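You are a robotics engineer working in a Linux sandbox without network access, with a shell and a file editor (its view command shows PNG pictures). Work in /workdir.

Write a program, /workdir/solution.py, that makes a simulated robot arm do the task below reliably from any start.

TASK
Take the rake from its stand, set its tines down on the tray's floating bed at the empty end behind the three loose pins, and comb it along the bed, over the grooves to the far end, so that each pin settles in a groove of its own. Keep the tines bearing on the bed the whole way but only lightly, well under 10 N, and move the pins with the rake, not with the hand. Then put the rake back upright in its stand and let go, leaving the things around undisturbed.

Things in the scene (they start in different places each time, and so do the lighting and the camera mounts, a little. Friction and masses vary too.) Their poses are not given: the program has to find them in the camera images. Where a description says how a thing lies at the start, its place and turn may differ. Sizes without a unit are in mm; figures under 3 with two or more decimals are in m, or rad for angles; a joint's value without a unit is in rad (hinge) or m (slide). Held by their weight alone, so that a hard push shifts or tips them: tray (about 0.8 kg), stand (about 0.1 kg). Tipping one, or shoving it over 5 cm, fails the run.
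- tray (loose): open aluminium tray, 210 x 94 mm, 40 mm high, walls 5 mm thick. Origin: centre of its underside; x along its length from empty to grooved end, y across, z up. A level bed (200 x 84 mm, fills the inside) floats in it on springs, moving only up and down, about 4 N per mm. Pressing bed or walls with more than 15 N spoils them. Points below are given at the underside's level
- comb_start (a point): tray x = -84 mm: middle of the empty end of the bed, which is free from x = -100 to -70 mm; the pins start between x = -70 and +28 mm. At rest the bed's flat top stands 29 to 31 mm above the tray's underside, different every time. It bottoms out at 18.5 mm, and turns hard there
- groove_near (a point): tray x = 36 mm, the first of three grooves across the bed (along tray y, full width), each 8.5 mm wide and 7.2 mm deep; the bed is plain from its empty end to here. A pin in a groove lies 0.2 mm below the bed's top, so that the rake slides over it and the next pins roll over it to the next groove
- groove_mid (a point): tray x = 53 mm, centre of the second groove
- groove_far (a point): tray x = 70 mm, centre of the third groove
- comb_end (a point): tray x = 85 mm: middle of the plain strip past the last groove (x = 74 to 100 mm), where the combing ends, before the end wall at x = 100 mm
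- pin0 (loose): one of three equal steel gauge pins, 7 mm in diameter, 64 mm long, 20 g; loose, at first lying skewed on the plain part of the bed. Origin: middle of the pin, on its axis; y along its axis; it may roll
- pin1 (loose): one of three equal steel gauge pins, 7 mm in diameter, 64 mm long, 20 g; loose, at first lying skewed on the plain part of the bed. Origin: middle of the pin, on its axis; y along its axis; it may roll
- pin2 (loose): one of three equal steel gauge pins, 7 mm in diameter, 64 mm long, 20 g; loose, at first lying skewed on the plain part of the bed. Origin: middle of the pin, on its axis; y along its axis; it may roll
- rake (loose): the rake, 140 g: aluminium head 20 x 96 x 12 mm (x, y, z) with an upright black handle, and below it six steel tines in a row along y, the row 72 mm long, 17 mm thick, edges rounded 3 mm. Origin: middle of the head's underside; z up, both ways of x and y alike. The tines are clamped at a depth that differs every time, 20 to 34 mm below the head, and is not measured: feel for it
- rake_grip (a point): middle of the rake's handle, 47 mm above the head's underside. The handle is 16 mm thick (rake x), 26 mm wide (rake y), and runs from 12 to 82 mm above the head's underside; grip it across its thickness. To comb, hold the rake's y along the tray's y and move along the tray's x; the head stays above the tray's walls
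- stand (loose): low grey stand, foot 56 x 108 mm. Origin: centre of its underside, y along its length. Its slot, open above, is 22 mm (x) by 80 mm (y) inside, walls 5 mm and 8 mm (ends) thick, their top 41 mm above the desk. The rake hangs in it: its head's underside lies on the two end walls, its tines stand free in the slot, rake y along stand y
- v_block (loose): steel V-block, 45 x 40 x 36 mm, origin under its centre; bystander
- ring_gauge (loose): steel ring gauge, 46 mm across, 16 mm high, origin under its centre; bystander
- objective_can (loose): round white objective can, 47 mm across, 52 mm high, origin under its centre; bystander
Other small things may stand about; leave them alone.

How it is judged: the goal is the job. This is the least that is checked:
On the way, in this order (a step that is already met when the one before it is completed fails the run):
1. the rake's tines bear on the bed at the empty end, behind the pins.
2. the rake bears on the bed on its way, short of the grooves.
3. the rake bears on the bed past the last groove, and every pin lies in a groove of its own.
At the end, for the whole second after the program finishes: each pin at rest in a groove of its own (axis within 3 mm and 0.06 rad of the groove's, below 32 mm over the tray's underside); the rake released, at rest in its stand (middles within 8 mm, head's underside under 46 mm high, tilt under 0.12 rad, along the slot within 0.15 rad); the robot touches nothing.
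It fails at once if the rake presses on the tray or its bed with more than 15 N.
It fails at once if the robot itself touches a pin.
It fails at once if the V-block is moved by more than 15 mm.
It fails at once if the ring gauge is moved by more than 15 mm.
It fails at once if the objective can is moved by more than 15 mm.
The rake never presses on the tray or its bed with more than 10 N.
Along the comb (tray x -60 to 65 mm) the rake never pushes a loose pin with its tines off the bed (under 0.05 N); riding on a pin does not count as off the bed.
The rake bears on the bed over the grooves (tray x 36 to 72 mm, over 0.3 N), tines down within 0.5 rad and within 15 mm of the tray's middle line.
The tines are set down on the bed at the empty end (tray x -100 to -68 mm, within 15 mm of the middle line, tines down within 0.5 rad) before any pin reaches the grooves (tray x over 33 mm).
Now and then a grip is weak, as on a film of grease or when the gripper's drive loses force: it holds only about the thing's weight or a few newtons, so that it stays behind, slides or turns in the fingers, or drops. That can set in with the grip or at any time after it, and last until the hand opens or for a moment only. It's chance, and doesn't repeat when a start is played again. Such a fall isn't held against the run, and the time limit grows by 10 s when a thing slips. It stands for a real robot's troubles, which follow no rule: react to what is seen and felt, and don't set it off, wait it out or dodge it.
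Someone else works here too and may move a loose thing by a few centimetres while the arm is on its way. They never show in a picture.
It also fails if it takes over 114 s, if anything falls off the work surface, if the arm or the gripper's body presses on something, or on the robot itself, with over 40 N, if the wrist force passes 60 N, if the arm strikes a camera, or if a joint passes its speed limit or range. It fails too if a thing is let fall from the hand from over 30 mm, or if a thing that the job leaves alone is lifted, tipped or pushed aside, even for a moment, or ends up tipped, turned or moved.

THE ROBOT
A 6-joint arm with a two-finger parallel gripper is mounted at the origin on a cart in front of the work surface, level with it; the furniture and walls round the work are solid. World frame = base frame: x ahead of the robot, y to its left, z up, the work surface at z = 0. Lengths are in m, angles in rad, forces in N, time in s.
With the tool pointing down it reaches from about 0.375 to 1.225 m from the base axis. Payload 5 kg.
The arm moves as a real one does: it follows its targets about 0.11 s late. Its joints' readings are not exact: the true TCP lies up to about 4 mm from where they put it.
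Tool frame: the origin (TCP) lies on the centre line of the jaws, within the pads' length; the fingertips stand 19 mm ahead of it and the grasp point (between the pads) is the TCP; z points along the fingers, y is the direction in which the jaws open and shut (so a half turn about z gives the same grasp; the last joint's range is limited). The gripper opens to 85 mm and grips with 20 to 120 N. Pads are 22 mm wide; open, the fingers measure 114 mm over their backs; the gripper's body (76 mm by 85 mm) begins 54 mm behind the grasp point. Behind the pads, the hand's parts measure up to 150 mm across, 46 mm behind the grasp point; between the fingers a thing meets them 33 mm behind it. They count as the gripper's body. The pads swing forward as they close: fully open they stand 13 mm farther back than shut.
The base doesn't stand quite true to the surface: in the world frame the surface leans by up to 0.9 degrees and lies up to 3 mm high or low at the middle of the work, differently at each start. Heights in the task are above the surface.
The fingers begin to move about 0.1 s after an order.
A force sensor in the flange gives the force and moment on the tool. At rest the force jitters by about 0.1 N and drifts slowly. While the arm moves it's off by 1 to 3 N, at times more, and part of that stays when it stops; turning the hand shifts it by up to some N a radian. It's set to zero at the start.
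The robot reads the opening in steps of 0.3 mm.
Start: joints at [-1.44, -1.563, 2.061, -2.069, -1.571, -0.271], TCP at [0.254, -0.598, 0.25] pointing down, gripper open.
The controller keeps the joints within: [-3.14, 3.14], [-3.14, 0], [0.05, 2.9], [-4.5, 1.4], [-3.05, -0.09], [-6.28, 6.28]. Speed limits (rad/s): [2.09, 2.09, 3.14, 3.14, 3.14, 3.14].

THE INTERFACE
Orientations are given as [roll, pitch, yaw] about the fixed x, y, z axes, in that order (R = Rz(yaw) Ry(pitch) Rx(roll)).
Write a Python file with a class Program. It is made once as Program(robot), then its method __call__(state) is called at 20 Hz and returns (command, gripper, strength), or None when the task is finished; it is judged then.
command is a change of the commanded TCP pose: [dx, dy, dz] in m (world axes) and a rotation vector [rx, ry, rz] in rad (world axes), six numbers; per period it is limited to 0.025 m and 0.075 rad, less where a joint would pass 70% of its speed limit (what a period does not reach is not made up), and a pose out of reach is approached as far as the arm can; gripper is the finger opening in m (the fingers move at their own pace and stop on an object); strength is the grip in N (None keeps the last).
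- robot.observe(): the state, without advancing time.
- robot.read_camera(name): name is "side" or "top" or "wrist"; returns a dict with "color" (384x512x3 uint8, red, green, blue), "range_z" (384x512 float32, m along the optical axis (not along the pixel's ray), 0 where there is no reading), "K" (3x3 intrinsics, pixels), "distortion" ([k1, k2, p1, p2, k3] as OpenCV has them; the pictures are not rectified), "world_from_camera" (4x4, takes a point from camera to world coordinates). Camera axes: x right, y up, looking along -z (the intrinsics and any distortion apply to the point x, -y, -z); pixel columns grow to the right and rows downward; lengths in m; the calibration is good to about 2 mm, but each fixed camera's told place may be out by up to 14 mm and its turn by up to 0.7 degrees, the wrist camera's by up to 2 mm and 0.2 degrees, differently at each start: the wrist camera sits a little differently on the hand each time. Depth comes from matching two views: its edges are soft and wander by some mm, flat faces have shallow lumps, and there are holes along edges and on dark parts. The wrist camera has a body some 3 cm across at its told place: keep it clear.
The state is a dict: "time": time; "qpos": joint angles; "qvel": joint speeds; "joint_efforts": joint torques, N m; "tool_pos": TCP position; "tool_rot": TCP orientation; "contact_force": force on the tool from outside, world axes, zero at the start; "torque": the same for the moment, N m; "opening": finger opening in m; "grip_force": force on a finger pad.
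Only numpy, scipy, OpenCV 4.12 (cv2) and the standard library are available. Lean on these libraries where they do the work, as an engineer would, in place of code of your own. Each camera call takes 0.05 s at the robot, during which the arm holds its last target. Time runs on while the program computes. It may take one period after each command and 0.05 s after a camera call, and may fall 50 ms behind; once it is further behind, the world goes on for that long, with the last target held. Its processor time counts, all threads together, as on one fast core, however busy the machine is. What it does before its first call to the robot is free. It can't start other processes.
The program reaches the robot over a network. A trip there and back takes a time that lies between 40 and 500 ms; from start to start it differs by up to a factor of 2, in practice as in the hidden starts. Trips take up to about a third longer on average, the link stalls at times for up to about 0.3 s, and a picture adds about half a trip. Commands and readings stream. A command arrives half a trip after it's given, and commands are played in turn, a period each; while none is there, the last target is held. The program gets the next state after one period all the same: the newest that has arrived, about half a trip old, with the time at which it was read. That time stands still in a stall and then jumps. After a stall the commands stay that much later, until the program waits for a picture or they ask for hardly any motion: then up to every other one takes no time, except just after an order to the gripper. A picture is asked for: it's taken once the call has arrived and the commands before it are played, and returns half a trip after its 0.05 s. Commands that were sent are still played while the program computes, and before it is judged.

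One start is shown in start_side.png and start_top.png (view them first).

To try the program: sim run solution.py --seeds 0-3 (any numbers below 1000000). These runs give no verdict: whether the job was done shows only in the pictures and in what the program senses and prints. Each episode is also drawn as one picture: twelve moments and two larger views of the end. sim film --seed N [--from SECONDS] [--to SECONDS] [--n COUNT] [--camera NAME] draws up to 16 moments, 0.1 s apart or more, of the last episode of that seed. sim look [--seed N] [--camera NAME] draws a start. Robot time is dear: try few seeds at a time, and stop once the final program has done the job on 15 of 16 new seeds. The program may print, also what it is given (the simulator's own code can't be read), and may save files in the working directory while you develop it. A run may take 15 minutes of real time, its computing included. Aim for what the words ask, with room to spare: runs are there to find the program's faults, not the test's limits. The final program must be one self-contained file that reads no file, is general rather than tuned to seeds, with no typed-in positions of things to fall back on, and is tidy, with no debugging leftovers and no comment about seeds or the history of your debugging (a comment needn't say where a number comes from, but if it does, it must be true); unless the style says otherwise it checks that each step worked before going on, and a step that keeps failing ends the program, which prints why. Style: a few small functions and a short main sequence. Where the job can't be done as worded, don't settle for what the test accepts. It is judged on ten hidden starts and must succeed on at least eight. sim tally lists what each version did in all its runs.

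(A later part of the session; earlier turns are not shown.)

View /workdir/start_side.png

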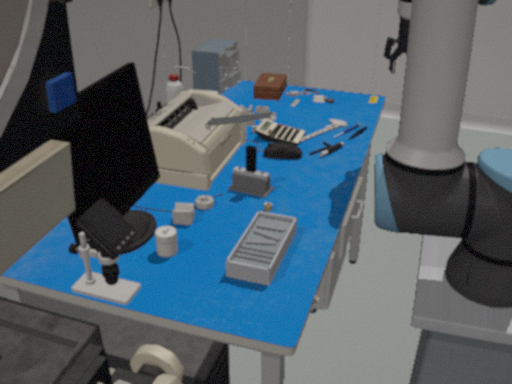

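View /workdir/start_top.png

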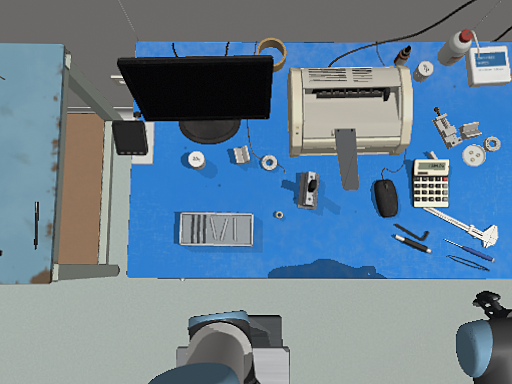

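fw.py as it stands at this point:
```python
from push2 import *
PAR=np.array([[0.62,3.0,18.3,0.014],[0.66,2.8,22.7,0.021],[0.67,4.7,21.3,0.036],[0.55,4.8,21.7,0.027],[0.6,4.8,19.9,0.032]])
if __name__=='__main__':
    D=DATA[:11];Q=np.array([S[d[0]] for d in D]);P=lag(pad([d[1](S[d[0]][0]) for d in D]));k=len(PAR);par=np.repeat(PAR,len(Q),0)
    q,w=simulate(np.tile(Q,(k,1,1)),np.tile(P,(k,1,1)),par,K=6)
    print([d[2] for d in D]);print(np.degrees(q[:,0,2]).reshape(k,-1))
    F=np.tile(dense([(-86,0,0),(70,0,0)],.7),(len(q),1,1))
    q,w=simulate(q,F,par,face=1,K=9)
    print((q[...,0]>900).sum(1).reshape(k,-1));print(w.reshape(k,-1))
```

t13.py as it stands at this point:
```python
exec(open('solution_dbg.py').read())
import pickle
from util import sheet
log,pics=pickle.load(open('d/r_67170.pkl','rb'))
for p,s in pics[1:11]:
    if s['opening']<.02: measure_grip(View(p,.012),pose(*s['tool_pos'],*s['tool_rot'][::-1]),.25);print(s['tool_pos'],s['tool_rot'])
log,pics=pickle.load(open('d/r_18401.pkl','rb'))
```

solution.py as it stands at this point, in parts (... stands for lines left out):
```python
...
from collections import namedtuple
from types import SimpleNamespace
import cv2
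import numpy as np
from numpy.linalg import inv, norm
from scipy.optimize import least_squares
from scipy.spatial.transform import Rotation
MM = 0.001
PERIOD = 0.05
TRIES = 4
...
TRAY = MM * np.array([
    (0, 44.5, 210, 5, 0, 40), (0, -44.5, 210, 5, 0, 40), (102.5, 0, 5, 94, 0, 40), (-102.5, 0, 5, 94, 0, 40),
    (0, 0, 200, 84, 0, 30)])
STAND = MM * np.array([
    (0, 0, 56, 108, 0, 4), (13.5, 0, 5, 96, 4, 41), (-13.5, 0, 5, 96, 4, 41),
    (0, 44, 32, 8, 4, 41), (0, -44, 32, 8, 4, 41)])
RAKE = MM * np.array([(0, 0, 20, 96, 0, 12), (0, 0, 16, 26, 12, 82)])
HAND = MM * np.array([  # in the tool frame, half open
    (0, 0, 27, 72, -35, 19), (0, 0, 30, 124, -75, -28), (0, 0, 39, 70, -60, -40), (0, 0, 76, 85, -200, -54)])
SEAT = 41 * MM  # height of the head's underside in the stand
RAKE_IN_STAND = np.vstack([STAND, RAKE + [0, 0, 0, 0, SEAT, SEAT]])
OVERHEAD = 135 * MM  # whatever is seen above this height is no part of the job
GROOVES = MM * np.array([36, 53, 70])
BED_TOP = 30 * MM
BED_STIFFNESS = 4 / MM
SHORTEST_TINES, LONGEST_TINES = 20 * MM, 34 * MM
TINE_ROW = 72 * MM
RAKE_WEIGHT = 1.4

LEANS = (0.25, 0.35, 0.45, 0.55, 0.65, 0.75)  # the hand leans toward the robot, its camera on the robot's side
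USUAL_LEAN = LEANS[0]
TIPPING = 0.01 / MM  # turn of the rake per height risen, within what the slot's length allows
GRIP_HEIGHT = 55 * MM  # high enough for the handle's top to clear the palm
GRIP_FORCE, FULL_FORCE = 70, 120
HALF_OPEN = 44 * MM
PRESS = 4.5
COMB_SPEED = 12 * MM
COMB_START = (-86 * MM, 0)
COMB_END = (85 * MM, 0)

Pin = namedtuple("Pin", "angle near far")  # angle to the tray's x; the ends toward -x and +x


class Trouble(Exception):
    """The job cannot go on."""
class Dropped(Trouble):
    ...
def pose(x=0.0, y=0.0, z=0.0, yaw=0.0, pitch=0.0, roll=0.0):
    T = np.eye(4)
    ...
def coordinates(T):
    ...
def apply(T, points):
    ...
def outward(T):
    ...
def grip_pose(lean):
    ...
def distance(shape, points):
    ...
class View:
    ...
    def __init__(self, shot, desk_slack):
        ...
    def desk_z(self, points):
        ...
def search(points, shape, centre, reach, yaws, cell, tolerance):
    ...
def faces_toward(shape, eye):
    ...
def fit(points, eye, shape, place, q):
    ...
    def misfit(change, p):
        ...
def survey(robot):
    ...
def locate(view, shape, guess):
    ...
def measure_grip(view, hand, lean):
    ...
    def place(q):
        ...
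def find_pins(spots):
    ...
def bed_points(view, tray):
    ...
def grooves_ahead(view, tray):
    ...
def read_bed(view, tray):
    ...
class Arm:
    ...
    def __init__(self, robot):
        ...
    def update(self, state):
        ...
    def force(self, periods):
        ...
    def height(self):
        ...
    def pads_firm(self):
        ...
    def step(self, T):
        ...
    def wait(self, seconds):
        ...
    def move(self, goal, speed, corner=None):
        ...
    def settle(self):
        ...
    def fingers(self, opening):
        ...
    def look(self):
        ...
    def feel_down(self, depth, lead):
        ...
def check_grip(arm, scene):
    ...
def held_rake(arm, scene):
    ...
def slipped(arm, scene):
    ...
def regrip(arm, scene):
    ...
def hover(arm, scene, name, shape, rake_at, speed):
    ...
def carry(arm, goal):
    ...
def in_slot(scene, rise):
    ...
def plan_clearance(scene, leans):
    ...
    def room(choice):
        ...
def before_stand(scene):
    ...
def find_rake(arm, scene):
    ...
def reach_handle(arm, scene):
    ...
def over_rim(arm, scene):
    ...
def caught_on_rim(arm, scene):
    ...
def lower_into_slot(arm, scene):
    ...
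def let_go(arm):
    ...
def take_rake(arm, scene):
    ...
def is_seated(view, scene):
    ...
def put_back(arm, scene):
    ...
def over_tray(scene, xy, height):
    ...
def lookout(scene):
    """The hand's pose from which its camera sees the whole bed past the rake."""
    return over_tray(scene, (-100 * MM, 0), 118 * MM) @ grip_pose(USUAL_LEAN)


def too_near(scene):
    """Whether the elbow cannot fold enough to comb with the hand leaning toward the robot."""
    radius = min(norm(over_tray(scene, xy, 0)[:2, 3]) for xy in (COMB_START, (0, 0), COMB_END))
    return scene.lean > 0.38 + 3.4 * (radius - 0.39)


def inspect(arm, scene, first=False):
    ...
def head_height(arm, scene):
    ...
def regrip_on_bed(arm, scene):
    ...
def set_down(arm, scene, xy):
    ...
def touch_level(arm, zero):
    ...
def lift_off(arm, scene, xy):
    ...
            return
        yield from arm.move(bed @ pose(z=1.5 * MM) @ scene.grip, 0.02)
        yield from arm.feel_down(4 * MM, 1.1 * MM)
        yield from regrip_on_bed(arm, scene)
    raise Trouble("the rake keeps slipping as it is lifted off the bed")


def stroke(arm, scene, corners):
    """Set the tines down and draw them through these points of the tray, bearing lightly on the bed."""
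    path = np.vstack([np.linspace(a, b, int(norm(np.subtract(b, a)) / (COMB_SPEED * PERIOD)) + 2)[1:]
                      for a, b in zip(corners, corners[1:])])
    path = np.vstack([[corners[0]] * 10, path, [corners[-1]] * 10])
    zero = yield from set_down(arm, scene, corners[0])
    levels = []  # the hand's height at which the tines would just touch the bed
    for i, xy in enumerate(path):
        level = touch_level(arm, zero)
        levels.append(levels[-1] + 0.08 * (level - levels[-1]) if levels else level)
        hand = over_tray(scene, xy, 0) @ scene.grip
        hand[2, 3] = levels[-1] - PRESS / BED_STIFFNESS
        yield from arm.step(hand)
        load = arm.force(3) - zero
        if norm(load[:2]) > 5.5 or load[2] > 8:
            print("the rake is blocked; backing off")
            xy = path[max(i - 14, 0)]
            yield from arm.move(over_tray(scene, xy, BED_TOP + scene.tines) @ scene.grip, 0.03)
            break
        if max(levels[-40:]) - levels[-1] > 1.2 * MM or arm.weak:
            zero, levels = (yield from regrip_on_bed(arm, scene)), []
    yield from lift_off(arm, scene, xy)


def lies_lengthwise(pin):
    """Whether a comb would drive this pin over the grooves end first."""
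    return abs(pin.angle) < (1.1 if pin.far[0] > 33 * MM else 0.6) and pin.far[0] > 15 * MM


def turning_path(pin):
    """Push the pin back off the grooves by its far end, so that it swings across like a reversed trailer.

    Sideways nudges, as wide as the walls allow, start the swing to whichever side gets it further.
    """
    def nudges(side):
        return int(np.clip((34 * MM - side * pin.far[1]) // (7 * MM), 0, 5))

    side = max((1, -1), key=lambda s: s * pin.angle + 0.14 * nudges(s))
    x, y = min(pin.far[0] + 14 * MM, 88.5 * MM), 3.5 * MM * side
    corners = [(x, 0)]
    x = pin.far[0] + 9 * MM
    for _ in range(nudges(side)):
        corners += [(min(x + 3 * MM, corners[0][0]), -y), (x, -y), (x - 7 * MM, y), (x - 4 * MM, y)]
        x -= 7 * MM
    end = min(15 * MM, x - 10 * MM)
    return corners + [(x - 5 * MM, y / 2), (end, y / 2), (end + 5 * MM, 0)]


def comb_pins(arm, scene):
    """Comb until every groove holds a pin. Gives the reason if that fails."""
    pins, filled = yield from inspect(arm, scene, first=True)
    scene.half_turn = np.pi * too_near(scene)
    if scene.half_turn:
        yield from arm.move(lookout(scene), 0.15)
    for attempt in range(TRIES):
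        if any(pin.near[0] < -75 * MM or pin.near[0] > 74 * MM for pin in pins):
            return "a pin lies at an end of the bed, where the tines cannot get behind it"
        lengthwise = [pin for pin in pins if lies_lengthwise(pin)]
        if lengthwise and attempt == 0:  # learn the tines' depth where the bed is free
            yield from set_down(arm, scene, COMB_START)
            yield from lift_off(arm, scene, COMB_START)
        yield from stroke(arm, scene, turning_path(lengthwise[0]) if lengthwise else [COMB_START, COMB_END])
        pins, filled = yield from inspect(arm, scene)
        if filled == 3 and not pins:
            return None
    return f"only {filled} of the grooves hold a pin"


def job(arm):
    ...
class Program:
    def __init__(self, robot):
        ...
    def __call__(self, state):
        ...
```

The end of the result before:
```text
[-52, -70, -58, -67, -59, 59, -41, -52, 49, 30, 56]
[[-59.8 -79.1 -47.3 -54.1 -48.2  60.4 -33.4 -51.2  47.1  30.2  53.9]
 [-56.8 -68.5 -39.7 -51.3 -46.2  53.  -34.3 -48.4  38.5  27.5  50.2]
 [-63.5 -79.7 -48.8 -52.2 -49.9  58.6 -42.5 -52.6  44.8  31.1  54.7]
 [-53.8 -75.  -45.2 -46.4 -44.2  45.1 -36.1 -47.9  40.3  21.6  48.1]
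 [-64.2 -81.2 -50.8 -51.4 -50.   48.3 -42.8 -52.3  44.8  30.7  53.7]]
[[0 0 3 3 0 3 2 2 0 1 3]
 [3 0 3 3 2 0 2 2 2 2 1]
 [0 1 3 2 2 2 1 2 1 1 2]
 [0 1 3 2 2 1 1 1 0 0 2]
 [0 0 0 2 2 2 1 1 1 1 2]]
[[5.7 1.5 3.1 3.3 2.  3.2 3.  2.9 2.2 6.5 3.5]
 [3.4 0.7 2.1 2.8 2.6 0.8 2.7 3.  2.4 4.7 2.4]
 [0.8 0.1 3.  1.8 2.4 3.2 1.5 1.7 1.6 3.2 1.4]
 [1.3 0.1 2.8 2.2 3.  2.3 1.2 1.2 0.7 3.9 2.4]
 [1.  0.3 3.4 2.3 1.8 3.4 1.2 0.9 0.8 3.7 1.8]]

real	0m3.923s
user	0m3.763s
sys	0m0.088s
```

```bash
cd /workdir; cat > opt2.py <<'E'
from fw import *
from multiprocessing import Pool
import sys
def cases(n,seed):
    Q=opt.cases(n,seed)[0];r=np.random.default_rng(seed+99)
    return Q,PAR[r.integers(0,5,n)],r.uniform(-.7,.7,(n,2))
def nud(q,s,n,adv=6,back=3,x0=10,end=15,Y=3.5,lead=0):
    B=ends(q)[1];L=min(B[0]+15,88.5);c,x,y=[(L,-Y*s if n else 0,0)],B[0]+x0,Y*s
    for _ in range(n): c+=[(min(x+back,L),-y,0),(x,-y,0),(x-adv,y,0),(x-adv+back,y,0)];x-=adv
    e=min(end,x-3);return dense(c+[(e,y,0),(e+4,0,0)],.7)
def run(P,Q,par,e):
    Ln=np.array([len(p) for p in P]);P=lag(pad(P));P[:,:,:2]+=e[:,None]
    q,w=simulate(Q,P,par,K=6)
    a=np.degrees(np.arcsin(abs(np.sin(q[:,0,2]))));A,B=ends(q);rear=np.minimum(A,B)[...,0].min(1)
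    near=np.where((A[:,0,0]<B[:,0,0])[:,None],A[:,0],B[:,0])
    return np.c_[a,rear,abs(near[:,1]),w,Ln]
def g(a):
    kw,(Q,par,e)=a;return run([nud(q[0],**kw) for q in Q],Q,par,e)
if __name__=='__main__':
    keys=list(S);Q=np.repeat(np.array([S[k] for k in keys]),5,0);cs=(Q,np.tile(PAR,(len(keys),1)),np.zeros((len(Q),2)))
    print(keys,[(round(np.degrees(S[k][0,2])),round(ends(S[k][0])[1][1])) for k in keys])
    V=[dict(s=s,n=n,adv=adv) for adv in (6,9) for s in(1,-1) for n in (0,2,4,6,8) if n*adv<62]
    with Pool(4) as p: R=p.map(g,[(v,cs) for v in V])
    for v,r in zip(V,R): r=r.reshape(-1,5,5).mean(1);print(v,r[:,0].round(),r[:,1].round(),r[:,2].round())
E
time python opt2.py
```

```text
[3, 16, 12, 14, 100, 321, 301, 324, 382, 346] [(-6, 8), (-23, -25), (5, 11), (-19, -2), (-7, 0), (4, -8), (-1, 27), (-7, -27), (-11, -26), (2, -10)]
{'s': 1, 'n': 0, 'adv': 6} [13. 73. 10. 37. 29. 19. 23. 33. 49. 26.] [-77. -60. -75. -58. -69. -76. -77. -71. -61. -73.] [25. 36.  4. 39. 31. 26.  6. 10. 23. 36.]
{'s': 1, 'n': 2, 'adv': 6} [19. 41. 29. 25.  2. 35.  9.  8. 12. 13.] [-75. -60. -72. -69. -75. -67. -77. -71. -82. -81.] [ 5. 28. 10. 34. 13. 33. 25. 27.  6. 14.]
{'s': 1, 'n': 4, 'adv': 6} [37. 23. 55. 10. 19. 49.  3. 27.  2. 35.] [-68. -67. -62. -71. -75. -62. -64. -61. -85. -74.] [10. 20. 23. 23.  3. 34. 35. 36.  4. 28.]
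{'s': 1, 'n': 6, 'adv': 6} [45.  9. 59. 12. 35. 46.  3. 41. 13. 43.] [-67. -70. -62. -69. -71. -65. -66. -59. -84. -70.] [ 6. 14. 16. 20.  5. 28. 31. 38.  7. 24.]
{'s': 1, 'n': 8, 'adv': 6} [40.  9. 60. 20. 47. 56.  3. 48. 32. 52.] [-69. -70. -63. -69. -68. -58. -65. -59. -80. -64.] [ 8. 13. 15. 16. 10. 24. 25. 34. 17. 21.]
{'s': -1, 'n': 0, 'adv': 6} [19. 77.  6. 43. 36. 12.  6. 48. 56. 12.] [-75. -60. -78. -58. -66. -78. -80. -62. -61. -80.] [26. 31. 15. 39. 32. 24. 17. 18. 23. 26.]
{'s': -1, 'n': 2, 'adv': 6} [42. 48.  2. 52. 35. 23. 14. 35. 45. 11.] [-61. -60. -77. -60. -68. -76. -75. -71. -63. -80.] [39. 17.  2. 40. 29.  9. 33.  5. 13.  8.]
{'s': -1, 'n': 4, 'adv': 6} [54. 74. 28. 53. 47. 44. 30. 20. 52. 35.] [-61. -60. -74. -63. -65. -65. -65. -66. -62. -73.] [36. 20. 22. 33. 30. 15. 39. 20. 14.  9.]
{'s': -1, 'n': 6, 'adv': 6} [43. 75. 38. 63. 57. 49. 43. 20. 59. 35.] [-65. -60. -69. -58. -63. -66. -63. -63. -62. -76.] [25. 20. 21. 29. 24.  9. 39. 20. 16.  6.]
{'s': -1, 'n': 8, 'adv': 6} [56. 77. 49. 62. 58. 46. 52. 13. 63. 30.] [-61. -60. -63. -59. -64. -68. -63. -65. -62. -77.] [24. 20. 19. 22. 18.  8. 36. 20. 16. 10.]
{'s': 1, 'n': 0, 'adv': 9} [13. 73. 10. 37. 29. 19. 23. 33. 49. 26.] [-77. -60. -75. -58. -69. -76. -77. -71. -61. -73.] [25. 36.  4. 39. 31. 26.  6. 10. 23. 36.]
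{'s': 1, 'n': 2, 'adv': 9} [17. 35. 40. 25.  2. 42. 11.  6. 13. 14.] [-76. -62. -67. -69. -74. -59. -72. -74. -81. -82.] [ 5. 23. 21. 35. 12. 38. 25. 23.  5. 15.]
{'s': 1, 'n': 4, 'adv': 9} [38. 21. 44.  9. 27. 56.  4. 21.  8. 31.] [-67. -67. -65. -71. -74. -56. -65. -70. -84. -76.] [ 9. 20. 13. 25. 10. 37. 31. 27. 13. 20.]
{'s': 1, 'n': 6, 'adv': 9} [37.  5. 68. 11. 41. 54.  7. 32. 25. 43.] [-70. -71. -61. -70. -69. -61. -66. -67. -84. -72.] [ 5. 14. 19. 22. 10. 28. 31. 27. 19. 20.]
{'s': -1, 'n': 0, 'adv': 9} [19. 77.  6. 43. 36. 12.  6. 48. 56. 12.] [-75. -60. -78. -58. -66. -78. -80. -62. -61. -80.] [26. 31. 15. 39. 32. 24. 17. 18. 23. 26.]
{'s': -1, 'n': 2, 'adv': 9} [42. 46.  4. 64. 43. 20. 20. 41. 55.  4.] [-61. -60. -77. -57. -66. -78. -64. -68. -62. -79.] [39. 15.  4. 40. 36.  7. 39.  9. 17. 17.]
{'s': -1, 'n': 4, 'adv': 9} [58. 83. 35. 51. 46. 41. 31. 21. 47. 24.] [-61. -60. -72. -62. -66. -68. -64. -66. -66. -79.] [38. 22. 27. 33. 28. 12. 39. 13. 20.  7.]
{'s': -1, 'n': 6, 'adv': 9} [48. 87. 42. 59. 56. 46. 42.  9. 43. 22.] [-62. -60. -68. -60. -63. -68. -64. -63. -64. -79.] [27. 26. 24. 25. 24.  8. 38. 28. 27. 13.]

real	0m5.529s
user	0m15.729s
sys	0m0.163s
```

```bash
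cd /workdir; cat > opt3.py <<'E'
from opt2 import *
def path(q,z):
    B=ends(q)[1];s=1 if q[2]+z[0]*B[1]/32>0 else -1
    adv=np.clip(z[4],3,12);back=np.clip(z[5],1,5);Y=4
    L=min(B[0]+15,88.5);x=B[0]+z[6];yb=s*B[1]
    n=int(np.clip(round(z[1]+z[2]*s*q[2]+z[3]*yb/10),0,(x-20)//adv));c=[(L,-Y,0)]
    x1=x-max(z[7],0)*0
    for _ in range(n): c+=[(min(x+back,L),-Y,0),(x,-Y,0),(x-adv,Y,0),(x-adv+back,Y,0)];x-=adv
    e=min(z[8],x-3);y=np.clip(z[9],-4,4)
    return dense(c+[(e,y,0),(e+4,y,0)],.7)*[1,s,1]
def cost(r):
    a,rear,yn,w,Ln=r.T
    return 1/(1+np.exp((a-52-np.maximum(yn-30,0)*.6)/5))+.4*np.minimum(np.maximum(-74-rear,0)/5,1)+.3*np.minimum(np.maximum(w-.8,0),1)+Ln/2500
def ev(zs,cs):
    Q,par,e=cs;k=len(zs);return run([path(q[0],z) for z in zs for q in Q],np.tile(Q,(k,1,1)),np.tile(par,(k,1)),np.tile(e,(k,1))).reshape(k,len(Q),5)
def f(a): return cost(ev(a[0],cases(80,a[1])).reshape(-1,5)).reshape(len(a[0]),-1).mean(1)
if __name__=='__main__':
    m=np.array([-.1,6,-5,-1,6.5,3,10,0,14,2.]);sd=np.array([.25,2,5,.8,2,.7,2,0,3,3]);r=np.random.default_rng(0)
    with Pool(4) as p:
        for g_ in range(16):
            Z=m+sd*r.normal(size=(64,len(m)));Z[0]=m;c=np.concatenate(p.map(f,[(z,g_) for z in np.split(Z,4)]));E=Z[np.argsort(c)[:12]]
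            sd=.6*sd+.4*np.sqrt(((E-m)**2).mean(0));m=E.mean(0);print(g_,c[0].round(2),c.min().round(2),np.round(m,2).tolist(),flush=True)
    Q,par,e=cs=cases(300,77)
    for name,fn in (('old',old),('cur',cur),('new',lambda q:path(q,m))):
        R=run([fn(q[0]) for q in Q],Q,par,e);print(name,cost(R).mean().round(2),np.percentile(R[:,0],[10,25,50,75]),(R[:,0]>50).mean(),R[:,4].mean(),np.percentile(R[:,1],[5,20]))
    keys=list(S);Q=np.repeat(np.array([S[k] for k in keys]),5,0);print(keys,ev([m],(Q,np.tile(PAR,(len(keys),1)),np.zeros((len(Q),2))))[0].reshape(-1,5,5).mean(1).T)
E
time python opt3.py
```

```text
0 0.65 0.48 [-0.15, 6.58, -3.76, -1.11, 6.89, 3.47, 9.22, 0.0, 12.21, 3.93]
1 0.58 0.36 [-0.17, 7.91, -3.53, -1.54, 7.7, 4.14, 9.17, 0.0, 11.7, 4.9]
2 0.44 0.33 [-0.2, 6.86, -2.56, -1.45, 8.03, 4.76, 9.19, 0.0, 10.11, 5.05]
3 0.29 0.27 [-0.29, 6.33, -2.06, -1.88, 7.21, 4.97, 8.9, 0.0, 7.91, 6.33]
4 0.24 0.24 [-0.3, 6.18, -2.99, -2.14, 7.48, 5.24, 9.1, 0.0, 6.44, 4.84]
5 0.24 0.21 [-0.23, 6.56, -5.33, -1.91, 7.94, 5.42, 9.2, 0.0, 5.24, 4.52]
6 0.23 0.21 [-0.22, 6.5, -5.55, -1.82, 8.39, 5.67, 9.61, 0.0, 3.39, 5.19]
7 0.2 0.2 [-0.19, 6.36, -5.74, -1.84, 8.68, 5.75, 9.63, 0.0, 2.59, 5.5]
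8 0.2 0.18 [-0.18, 6.92, -7.0, -1.87, 8.94, 5.69, 9.41, 0.0, 0.96, 6.19]
9 0.19 0.17 [-0.18, 6.93, -8.11, -2.16, 8.88, 5.53, 9.07, 0.0, -0.67, 5.96]
10 0.18 0.17 [-0.19, 6.77, -6.34, -2.16, 9.05, 5.91, 8.51, 0.0, -0.53, 5.56]
11 0.19 0.17 [-0.2, 6.93, -6.7, -2.12, 8.82, 5.94, 8.49, 0.0, -1.52, 6.17]
12 0.18 0.16 [-0.17, 6.98, -6.26, -2.2, 9.01, 5.83, 7.95, 0.0, -1.21, 6.5]
13 0.2 0.18 [-0.15, 6.83, -6.94, -2.18, 8.76, 5.76, 8.5, 0.0, -2.52, 7.08]
14 0.19 0.16 [-0.13, 7.13, -6.28, -2.14, 8.4, 5.77, 8.39, 0.0, -1.66, 7.11]
15 0.25 0.18 [-0.15, 6.93, -5.73, -2.19, 8.45, 5.77, 8.98, 0.0, -1.6, 7.72]
old 0.7 [21.3 38.7 50.5 60.8] 0.51 214.84333333333333 [-75.4 -67.4]
cur 0.69 [35.  41.  48.  60.7] 0.4633333333333333 269.73333333333335 [-71.5 -66.9]
new 0.2 [60.3 71.9 78.5 83.3] 0.9666666666666667 264.47333333333336 [-72.6 -64.3]
[3, 16, 12, 14, 100, 321, 301, 324, 382, 346] [[ 77.6  70.9  80.9  84.3  77.8  79.   70.6  21.1  47.9  75.3]
 [-60.9 -61.3 -61.6 -57.9 -63.2 -56.3 -63.4 -85.3 -72.  -64. ]
 [ 23.1  26.5  25.9  27.5  23.5  23.8  40.   12.8  14.2  22.6]
 [  0.4   0.2   0.5   0.2   0.3   0.3   0.6   0.2   0.    0.3]
 [355.  136.  255.  289.  321.  354.  355.  136.  136.  354. ]]

real	3m49.120s
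user	13m32.768s
sys	0m1.118s
```

```bash
cd /workdir; cat > opt4.py <<'E'
from opt3 import *
def path2(q,w=.25,Y=3.5,adv=8.5,back=5,end=0,k=None,lim=20):
    B=ends(q)[1];s=1 if q[2]-w*B[1]/32>0 else -1
    L=min(B[0]+15,88.5);x=B[0]+9
    n=int(np.clip(round(7-6*s*q[2]-.22*s*B[1]) if k is None else (k-s*B[1])//7,0,(x-lim)//adv));c=[(L,-Y,0)]
    for _ in range(n): c+=[(min(x+back,L),-Y,0),(x,-Y,0),(x-adv,Y,0),(x-adv+back,Y,0)];x-=adv
    return dense(c+[(end,Y,0),(end+4,Y,0)],.7)*[1,s,1]
keys=list(S)
def h(kw):
    Q,par,e=cases(300,77);R=run([path2(q[0],**kw) for q in Q],Q,par,e)
    Q=np.repeat(np.array([S[k] for k in keys]),5,0);T=run([path2(q[0],**kw) for q in Q],Q,np.tile(PAR,(len(keys),1)),np.zeros((len(Q),2))).reshape(-1,5,5).mean(1)
    return f"{kw} {cost(R).mean():.2f} {np.percentile(R[:,0],[5,10,50])} {R[:,4].mean():.0f} {np.percentile(R[:,1],[5,20])}\n     {T[:,0].round()} {T[:,1].round()} {T[:,4].max()}"
if __name__=='__main__':
    print(keys)
    with Pool(4) as p:
        for s in p.map(h,[{},dict(w=.15),dict(w=.35),dict(w=.5),dict(Y=4),dict(end=5),dict(end=-3),dict(k=35),dict(k=42),dict(k=49),dict(k=200),dict(lim=30),dict(lim=38),dict(back=4),dict(adv=10),dict(adv=10,lim=30)]): print(s)
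E
time python opt4.py
```

```text
[3, 16, 12, 14, 100, 321, 301, 324, 382, 346]
{} 0.25 [46.9 54.8 73.5] 266 [-74.9 -65. ]
     [73. 68. 71. 81. 75. 75. 68. 60. 41. 62.] [-61. -63. -63. -59. -63. -57. -64. -61. -96. -69.] 339.0
{'w': 0.15} 0.23 [48.5 55.6 74.1] 254 [-72.4 -65. ]
     [73. 68. 71. 81. 75. 75. 68. 60. 47. 62.] [-61. -63. -62. -59. -63. -57. -64. -61. -70. -69.] 339.0
{'w': 0.35} 0.31 [40.3 46.9 72.7] 282 [-75.8 -66.5]
     [73. 68. 63. 81. 75. 75. 68. 60. 41. 62.] [-61. -63. -66. -59. -63. -57. -64. -61. -96. -69.] 339.0
{'w': 0.5} 0.41 [31.3 38.7 70.1] 301 [-83.3 -70. ]
     [73. 68. 63. 81. 75. 75. 68. 60. 41. 62.] [-61. -63. -66. -59. -63. -57. -64. -61. -96. -69.] 339.0
{'Y': 4} 0.22 [49.9 59.1 76.9] 275 [-74.3 -64.2]
     [76. 70. 79. 83. 76. 78. 69. 65. 41. 74.] [-61. -61. -62. -58. -63. -56. -63. -60. -91. -64.] 352.0
{'end': 5} 0.28 [46.4 51.1 68.9] 259 [-72.5 -64.8]
     [67. 66. 67. 76. 70. 70. 65. 55. 41. 57.] [-61. -63. -62. -58. -63. -57. -64. -60. -90. -69.] 332.0
{'end': -3} 0.24 [48.4 57.1 76.5] 271 [-75.8 -65.3]
     [75. 70. 73. 83. 78. 77. 68. 63. 44. 65.] [-62. -64. -63. -59. -63. -57. -64. -61. -99. -70.] 343.0
{'k': 35} 0.25 [47.5 55.6 74.1] 255 [-72.9 -64.8]
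     [72. 84. 75. 76. 70. 74. 68. 60. 41. 59.] [-61. -60. -61. -59. -63. -58. -64. -61. -96. -72.] 339.0
{'k': 42} 0.25 [49.3 55.6 73.8] 279 [-72.1 -65. ]
     [73. 80. 71. 81. 76. 75. 68. 60. 41. 62.] [-61. -60. -63. -59. -63. -57. -64. -61. -96. -69.] 339.0
{'k': 49} 0.30 [51.  57.8 75.9] 298 [-71.7 -64.3]
     [73. 87. 78. 80. 75. 75. 68. 60. 41. 62.] [-61. -60. -62. -59. -63. -57. -64. -61. -96. -69.] 339.0
{'k': 200} 0.35 [51.  58.4 78.4] 338 [-71.8 -64.1]
     [73. 89. 84. 81. 78. 75. 68. 60. 41. 62.] [-61. -60. -61. -58. -62. -57. -64. -61. -96. -69.] 339.0
{'lim': 30} 0.30 [43.6 47.  72.6] 253 [-74.4 -65.4]
     [72. 68. 71. 81. 75. 74. 46. 44. 27. 59.] [-61. -63. -63. -59. -63. -58. -69. -65. -96. -72.] 308.0
{'lim': 38} 0.38 [35.2 44.  70.9] 237 [-77.5 -65.9]
     [67. 68. 71. 81. 76. 66. 44. 44. 33. 46.] [-62. -63. -63. -59. -63. -61. -70. -63. -88. -78.] 277.0
{'back': 4} 0.27 [47.9 52.3 71. ] 248 [-74.3 -65.7]
     [69. 68. 69. 80. 72. 73. 67. 56. 39. 61.] [-62. -63. -63. -59. -64. -58. -64. -62. -98. -70.] 311.0
{'adv': 10} 0.29 [42.9 49.6 74.1] 252 [-76.6 -65.4]
     [73. 68. 75. 80. 77. 75. 51. 47. 29. 59.] [-61. -63. -62. -59. -62. -57. -68. -63. -93. -71.] 307.0
{'adv': 10, 'lim': 30} 0.36 [35.6 42.6 71.8] 236 [-79.8 -65.9]
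     [71. 68. 75. 80. 77. 71. 45. 46. 28. 48.] [-61. -63. -62. -59. -62. -58. -69. -62. -92. -77.] 277.0

real	0m18.691s
user	1m10.024s
sys	0m0.160s
```

```bash
cd /workdir; python - <<'E'
import re
s=open('solution_dbg.py').read()
def rep(a,b):
    global s
    assert s.count(a)==1,(a,s.count(a)); s=s.replace(a,b)
rep("TINE_ROW, TINE_THICKNESS = 72 * MM, 17 * MM","TINE_ROW = 72 * MM")
rep("COMB_START = (-86 * MM, 0, 0)\nCOMB_END = (85 * MM, 0, 0)","COMB_START = (-86 * MM, 0)\nCOMB_END = (85 * MM, 0)")
rep('''    """The rake's pose at a spot (x, y, turn from lying across the tray), its head's underside at this height."""
    x, y, turn = spot
    return outward(scene.tray @ pose(x, y, height)) @ pose(yaw=scene.half_turn + turn)''','''    """The rake's pose across the tray at a spot (x, y), its head's underside at this height."""
    return outward(scene.tray @ pose(*spot, height)) @ pose(yaw=scene.half_turn)''')
rep("(-100 * MM, 0, 0), 118","(-100 * MM, 0), 118")
rep("(COMB_START, (0, 0, 0), COMB_END)","(COMB_START, (0, 0), COMB_END)")
a=s.index("def path_through");b=s.index("def stroke")
s=s[:a]+'''def path_through(corners):
    """One spot a period through the corners, with a pause at either end."""
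    steps = norm(np.diff(corners, axis=0), axis=1) / (COMB_SPEED * PERIOD)
    legs = [np.linspace(a, b, int(n) + 2)[1:] for a, b, n in zip(corners, corners[1:], steps)]
    return np.vstack([[corners[0]] * 10, *legs, [corners[-1]] * 10])


'''+s[b:]
rep("5.5 + 10 * abs(spot[2]) or load[2] > 8:  # turning the hand shifts the sideways reading","5.5 or load[2] > 8:")
a=s.index("def turning_path");b=s.index("def comb_pins")
s=s[:a]+'''def turning_path(pin):
    """Push the pin back off the grooves by its far end, swinging it across the bed.

    The walls leave the tines little room sideways, so they take the pin's end to one side in several nudges.
    The numbers were tuned on a planar model of pushed pins.
    """
    far_x, far_y = pin.far / MM
    side = np.copysign(1, pin.angle - far_y / 210)
    landing, x, y = min(far_x + 15, END_LIMIT / MM), far_x + 9, 4 * side
    corners = [(landing, -y)]
    for _ in range(int(min((38 - side * far_y) / 7, (x - 20) / 8.5))):
        corners += [(min(x + 5, landing), -y), (x, -y), (x - 8.5, y), (x - 3.5, y)]
        x -= 8.5
    return MM * np.array(corners + [(0, y), (4, y)])


'''+s[b:]
rep("COMB_START[0]), 0, 0)","COMB_START[0]), 0)")
rep("(-63 * MM, 0, 0)]","(-63 * MM, 0)]")
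open('solution_dbg.py','w').write(s)
E
cat solution_dbg.py wrap.txt > dev.py; sim run dev.py --seeds 301,324,364,375 | grep -v -E "DBG (t |grip|locate|lean|seated|survey)"
```

```text
seed 301: ran (92.36 s, 3.99 s of it while the program computed)
  peaks (forces smoothed over 0.04 s; joint_speed as a share of its limit): {'wrist_N': 5.08, 'joint_speed': 0.4}
  printed:
    DBG bed [(0, [14.0, 28.0], [75.0, 27.0]), (72, [-63.0, -29.0], [-43.0, 33.0]), (-88, [-25.0, 33.0], [-22.0, -32.0])] [-6.2, -6.2, -5.4]
    a pin lies lengthwise; turning it across
    DBG touch 23.5333 0.022080639350192943
    DBG touch 31.2583 0.024194044467927306
    DBG stroke 49.85 [-1.8 -1.4  2.8] [-0.4  0.5  3.7] [1.5 2.1 4.6]
    DBG bed [(71, [-63.0, -28.0], [-43.0, 32.0]), (-73, [-31.0, 33.0], [-11.0, -34.0]), (-89, [-36.0, 31.0], [-35.0, -32.0])] [-6.7, -6.3, -6.2]
    DBG touch 59.6667 0.02205405996750119
    DBG stroke 72.9083 [-0.6 -1.9  3. ] [ 0.5 -1.2  3.6] [1.2 1.  4.5]
    DBG bed [] [-0.6, -0.3, -0.8]
    done: three pins in their grooves, the rake back in its stand
    d/r_90192.pkl
seed 324: ran (85.85 s, 3.93 s of it while the program computed)
  peaks (forces smoothed over 0.04 s; joint_speed as a share of its limit): {'wrist_N': 3.86, 'joint_speed': 0.49}
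  printed:
    DBG bed [(-9, [12.0, -19.0], [75.0, -28.0]), (82, [-25.0, -26.0], [-17.0, 35.0]), (-78, [-59.0, 34.0], [-46.0, -27.0])] [-6.6, -6.4, -6.2]
    a pin lies lengthwise; turning it across
    DBG touch 24.0833 0.022337747367658506
    DBG touch 32.525 0.02499084181815041
    DBG stroke 41.3083 [-0.9 -1.2  2.3] [-0.1  0.7  3.3] [0.6 1.5 5.3]
    DBG bed [(-70, [-37.0, 37.0], [-10.0, -33.0]), (-78, [-63.0, 33.0], [-50.0, -28.0]), (83, [-44.0, -26.0], [-37.0, 29.0])] [-6.8, -6.3, -6.1]
    DBG touch 52.1833 0.02243383447829242
    DBG stroke 65.425 [-1.  -1.9  2.9] [-0.2 -1.1  4. ] [0.3 0.6 4.7]
    DBG bed [] [-0.5, -0.4, -0.7]
    done: three pins in their grooves, the rake back in its stand
    d/r_67968.pkl
seed 364: ran (102.6 s, 4.07 s of it while the program computed)
  peaks (forces smoothed over 0.04 s; joint_speed as a share of its limit): {'wrist_N': 6.07, 'joint_speed': 0.47}
  printed:
    the grip slipped or weakened; gripping again
    DBG bed [(-3, [11.0, -18.0], [73.0, -21.0]), (-72, [-32.0, 32.0], [-12.0, -28.0]), (80, [-59.0, -28.0], [-47.0, 33.0])] [-6.5, -6.2, -6.1]
    a pin lies lengthwise; turning it across
    DBG touch 32.4583 0.025851324037306694
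    DBG touch 41.1333 0.025541214589867828
    DBG stroke 59.6583 [-2.2 -1.1  3.1] [-0.2  0.4  3.8] [1.4 1.4 4.5]
    DBG bed [(71, [-40.0, -30.0], [-16.0, 37.0]), (79, [-72.0, -28.0], [-60.0, 35.0]), (-71, [-56.0, 24.0], [-37.0, -33.0])] [-7.0, -6.6, -6.3]
    DBG touch 69.3167 0.026013999866743104
    DBG stroke 82.5583 [-1.  -1.8  2.8] [-0.3 -0.9  3.5] [0.4 0.4 5.3]
    DBG bed [] [-0.6, -0.6, -0.8]
    done: three pins in their grooves, the rake back in its stand
    d/r_71087.pkl
seed 375: ran (89.57 s, 3.82 s of it while the program computed)
  peaks (forces smoothed over 0.04 s; joint_speed as a share of its limit): {'wrist_N': 5.12, 'joint_speed': 0.43}
  printed:
    DBG bed [(-8, [13.0, 21.0], [77.0, 13.0]), (-71, [-60.0, 27.0], [-41.0, -27.0]), (-75, [-30.0, 35.0], [-14.0, -28.0])] [-6.7, -6.3, -5.6]
    a pin lies lengthwise; turning it across
    DBG touch 20.0833 0.031663770063989224
    DBG touch 28.1833 0.03230178889495905
    DBG stroke 46.8 [-1.2 -1.2  2.8] [0.1 0.1 3.7] [1.6 1.3 4.4]
    DBG bed [(-71, [-62.0, 33.0], [-42.0, -27.0]), (-75, [-38.0, 32.0], [-21.0, -30.0]), (-78, [-24.0, 21.0], [-12.0, -37.0])] [-7.0, -6.5, -6.1]
    DBG touch 55.9833 0.031689403660451365
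    DBG stroke 69.2333 [-0.9 -2.1  3. ] [-0.2 -1.1  3.6] [0.4 0.2 4.6]
    DBG bed [] [-0.5, -0.6, -0.5]
    done: three pins in their grooves, the rake back in its stand
    d/r_32183.pkl
seed 301 drawn, picture: /workdir/pics/film_56_301.png
seed 324 drawn, picture: /workdir/pics/film_56_324.png
seed 364 drawn, picture: /workdir/pics/film_56_364.png
seed 375 drawn, picture: /workdir/pics/film_56_375.png
4 run
```

```bash
cd /workdir; grep -v -E "DBG|^    F = \[\]|F.append" solution_dbg.py > solution.py; awk 'length>120' solution.py; python -m pyflakes solution.py 2>&1 | head; for c in $(grep -oE "^[A-Z_]+(, [A-Z_]+)? =" solution.py | tr -d ',='); do n=$(grep -cw $c solution.py); [ $n -lt 2 ] && echo unused $c; done; wc -l solution.py; sim run solution.py --seeds 400-405
```

```text
748 solution.py
seed 400: ran (63.78 s, 2.23 s of it while the program computed)
  peaks (forces smoothed over 0.04 s; joint_speed as a share of its limit): {'wrist_N': 3.93, 'joint_speed': 0.41}
  printed:
    the grip slipped or weakened; gripping again
    done: three pins in their grooves, the rake back in its stand
seed 401: ran (58.07 s, 2.12 s of it while the program computed)
  peaks (forces smoothed over 0.04 s; joint_speed as a share of its limit): {'wrist_N': 4.49, 'joint_speed': 0.49}
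  printed:
    done: three pins in their grooves, the rake back in its stand
seed 402: ran (50.68 s, 1.89 s of it while the program computed)
  peaks (forces smoothed over 0.04 s; joint_speed as a share of its limit): {'wrist_N': 4.36, 'joint_speed': 0.4}
  printed:
    done: three pins in their grooves, the rake back in its stand
seed 403: ran (56.15 s, 1.9 s of it while the program computed)
  peaks (forces smoothed over 0.04 s; joint_speed as a share of its limit): {'wrist_N': 4.8, 'joint_speed': 0.43}
  printed:
    done: three pins in their grooves, the rake back in its stand
seed 404: ran (54.75 s, 2.02 s of it while the program computed)
  peaks (forces smoothed over 0.04 s; joint_speed as a share of its limit): {'wrist_N': 3.41, 'joint_speed': 0.45}
  printed:
    done: three pins in their grooves, the rake back in its stand
seed 405: ran (53.61 s, 2.27 s of it while the program computed)
  peaks (forces smoothed over 0.04 s; joint_speed as a share of its limit): {'wrist_N': 3.96, 'joint_speed': 0.39}
  printed:
    done: three pins in their grooves, the rake back in its stand
seed 400 drawn, picture: /workdir/pics/film_62_400.png
seed 401 drawn, picture: /workdir/pics/film_62_401.png
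seed 402 drawn, picture: /workdir/pics/film_62_402.png
seed 403 drawn, picture: /workdir/pics/film_62_403.png
seed 404 drawn, picture: /workdir/pics/film_62_404.png
seed 405 drawn, picture: /workdir/pics/film_62_405.png
6 run
```

View /workdir/pics/film_62_400.png

```bash
cd /workdir; sim run solution.py --seeds 406-410
```

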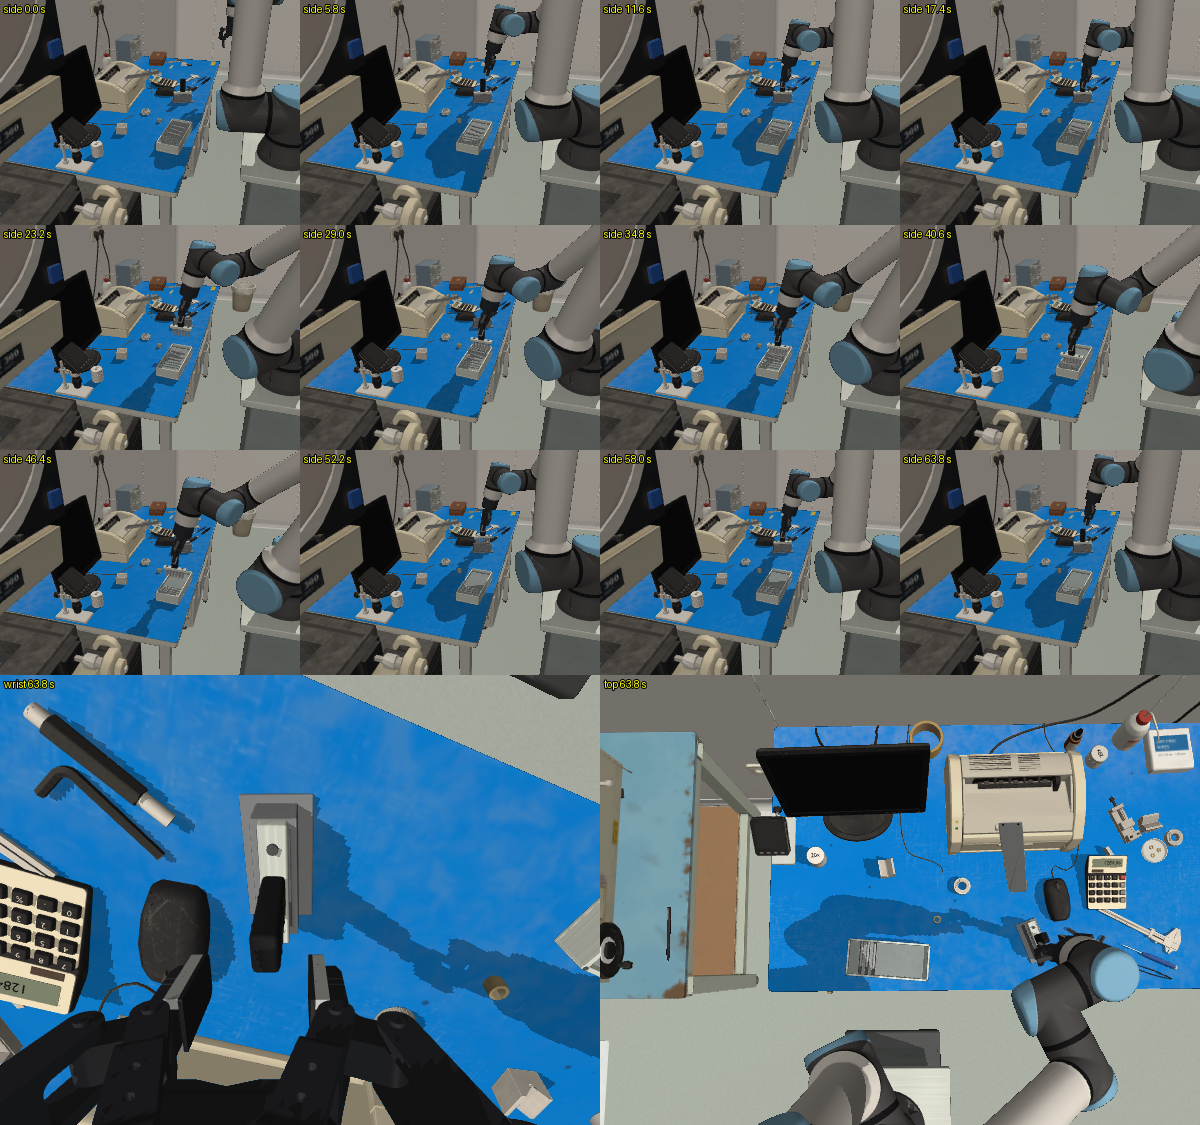

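```text
seed 406: ran (51.22 s, 1.95 s of it while the program computed)
  peaks (forces smoothed over 0.04 s; joint_speed as a share of its limit): {'wrist_N': 4.51, 'joint_speed': 0.43}
  printed:
    done: three pins in their grooves, the rake back in its stand
seed 407: ran (56.22 s, 1.96 s of it while the program computed)
  peaks (forces smoothed over 0.04 s; joint_speed as a share of its limit): {'wrist_N': 3.82, 'joint_speed': 0.42}
  printed:
    done: three pins in their grooves, the rake back in its stand
seed 408: ran (86.6 s, 3.05 s of it while the program computed)
  peaks (forces smoothed over 0.04 s; joint_speed as a share of its limit): {'wrist_N': 4.07, 'joint_speed': 0.45}
  printed:
    a pin lies lengthwise; turning it across
    done: three pins in their grooves, the rake back in its stand
seed 409: ran (53.51 s, 1.87 s of it while the program computed)
  peaks (forces smoothed over 0.04 s; joint_speed as a share of its limit): {'wrist_N': 4.77, 'joint_speed': 0.42}
  printed:
    done: three pins in their grooves, the rake back in its stand
seed 410: ran (52.36 s, 1.99 s of it while the program computed)
  peaks (forces smoothed over 0.04 s; joint_speed as a share of its limit): {'wrist_N': 5.91, 'joint_speed': 0.44}
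  printed:
    done: three pins in their grooves, the rake back in its stand
seed 406 drawn, picture: /workdir/pics/film_67_406.png
seed 407 drawn, picture: /workdir/pics/film_67_407.png
seed 408 drawn, picture: /workdir/pics/film_67_408.png
seed 409 drawn, picture: /workdir/pics/film_67_409.png
seed 410 drawn, picture: /workdir/pics/film_67_410.png
5 run
```

```bash
cd /workdir; sim run solution.py --seeds 411-415; sim film --seed 408 --from 20 --to 72 --n 12 --camera wrist; cp pics/$(ls -t pics|head -1) m.png; sim tally | tail -3
```

```text
seed 411: ran (56.4 s, 2.18 s of it while the program computed)
  peaks (forces smoothed over 0.04 s; joint_speed as a share of its limit): {'wrist_N': 4.46, 'joint_speed': 0.4}
  printed:
    done: three pins in their grooves, the rake back in its stand
seed 412: ran (52.88 s, 2.17 s of it while the program computed)
  peaks (forces smoothed over 0.04 s; joint_speed as a share of its limit): {'wrist_N': 4.44, 'joint_speed': 0.46}
  printed:
    done: three pins in their grooves, the rake back in its stand
seed 413: ran (50.95 s, 1.95 s of it while the program computed)
  peaks (forces smoothed over 0.04 s; joint_speed as a share of its limit): {'wrist_N': 5.14, 'joint_speed': 0.42}
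  printed:
    done: three pins in their grooves, the rake back in its stand
seed 414: ran (59.52 s, 1.94 s of it while the program computed)
  peaks (forces smoothed over 0.04 s; joint_speed as a share of its limit): {'wrist_N': 5.21, 'joint_speed': 0.4}
  printed:
    done: three pins in their grooves, the rake back in its stand
seed 415: ran (58.12 s, 1.97 s of it while the program computed)
  peaks (forces smoothed over 0.04 s; joint_speed as a share of its limit): {'wrist_N': 4.34, 'joint_speed': 0.43}
  printed:
    done: three pins in their grooves, the rake back in its stand
seed 411 drawn, picture: /workdir/pics/film_72_411.png
seed 412 drawn, picture: /workdir/pics/film_72_412.png
seed 413 drawn, picture: /workdir/pics/film_72_413.png
seed 414 drawn, picture: /workdir/pics/film_72_414.png
seed 415 drawn, picture: /workdir/pics/film_72_415.png
5 run
picture: /workdir/pics/part_8_408.png
version 18, dev.py: 3 runs, on seeds 301,324,382; peak wrist force 5 N, highest fall 2 mm, largest shift of a thing to be left alone 0 mm
version 19, dev.py: 4 runs, on seeds 301,324,364,375; peak wrist force 6 N, highest fall 3 mm, largest shift of a thing to be left alone 0 mm
version 20, solution.py as it stands: 16 runs, on seeds 400-415; peak wrist force 6 N, highest fall 3 mm, largest shift of a thing to be left alone 0 mm
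```

View /workdir/m.png

```bash
cd /workdir; grep -n -E "print|#|open\(" solution.py
```

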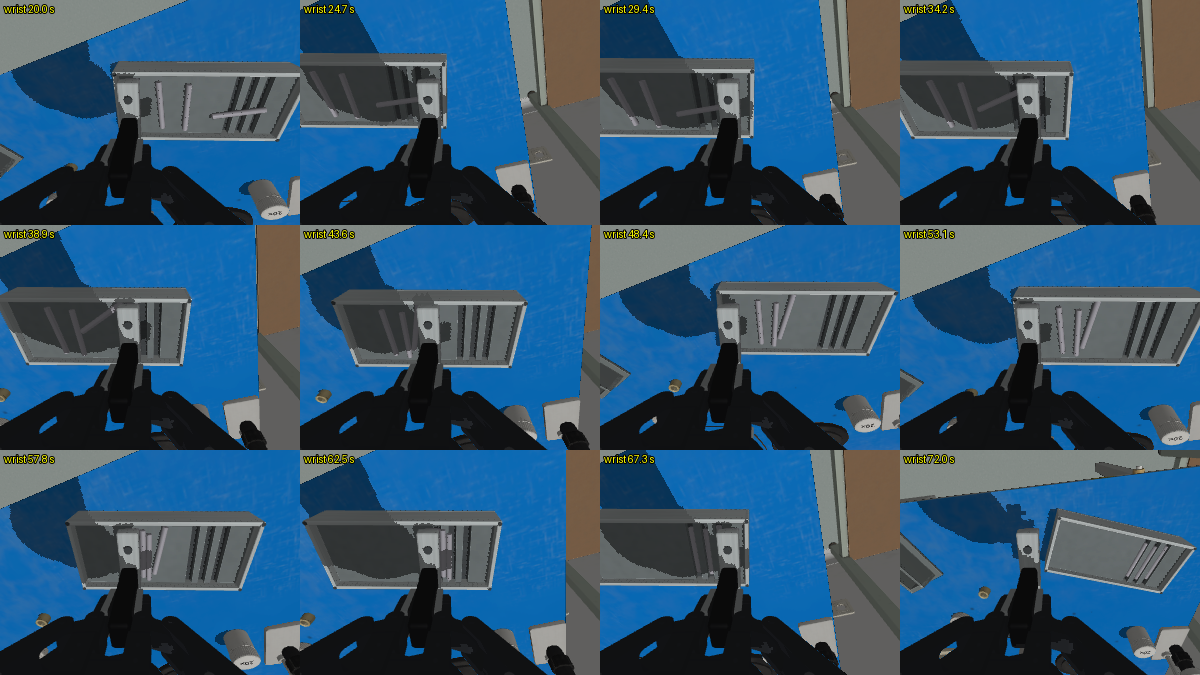

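```text
19:# Shapes are lists of boxes: centre x, centre y, size x, size y, bottom, top.
27:HAND = MM * np.array([  # in the tool frame, half open
29:SEAT = 41 * MM  # height of the head's underside in the stand
31:OVERHEAD = 135 * MM  # whatever is seen above this height is no part of the job
39:LEANS = (0.25, 0.35, 0.45, 0.55, 0.65, 0.75)  # the hand leans toward the robot, its camera on the robot's side
41:TIPPING = 0.01 / MM  # turn of the rake per height risen, within what the slot's length allows
42:GRIP_HEIGHT = 55 * MM  # high enough for the handle's top to clear the palm
49:END_LIMIT = 88.5 * MM  # the tines are then 3 mm from an end wall
51:Pin = namedtuple("Pin", "angle near far")  # angle to the tray's x; the ends toward -x and +x
62:# ---------------------------------------------------------------- geometry
99:# ---------------------------------------------------------------- seeing
221:    # The pads centre the handle, so x only tells the camera's error, and only in the usual view.
222:    # There the depth's soft edges add about 1 mm to it.
269:# ---------------------------------------------------------------- moving
276:        self.holding = self.weak = False  # weak: the pads' force has sagged since the fingers shut
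348:                if self.force(3)[2] - zero[2] > 1.3:  # it lasts at rest, so it is not the sensor's noise
357:# ---------------------------------------------------------------- the rake in the hand
381:    print("the grip slipped or weakened; gripping again")
418:# ---------------------------------------------------------------- at the stand
454:            scene.overhead = np.vstack([tops, tops - [0, 0, 12 * MM]])  # its underside is not seen
517:            print("the rake stayed behind; gripping again")
521:            print("the grip slipped or weakened; gripping again")
551:            print("the rake fell from the hand over its stand")
559:# ---------------------------------------------------------------- at the tray
651:    levels = []  # the hand's height at which the tines would just touch the bed
660:            print("the rake is blocked; backing off")
704:            print("a pin reaches into the empty end; rolling it out under the tines")
707:            print("a pin lies lengthwise; turning it across")
708:            if attempt == 0:  # learn the tines' depth where the bed is free
734:    print("done: three pins in their grooves, the rake back in its stand")
747:            print("stopped:", trouble)
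```

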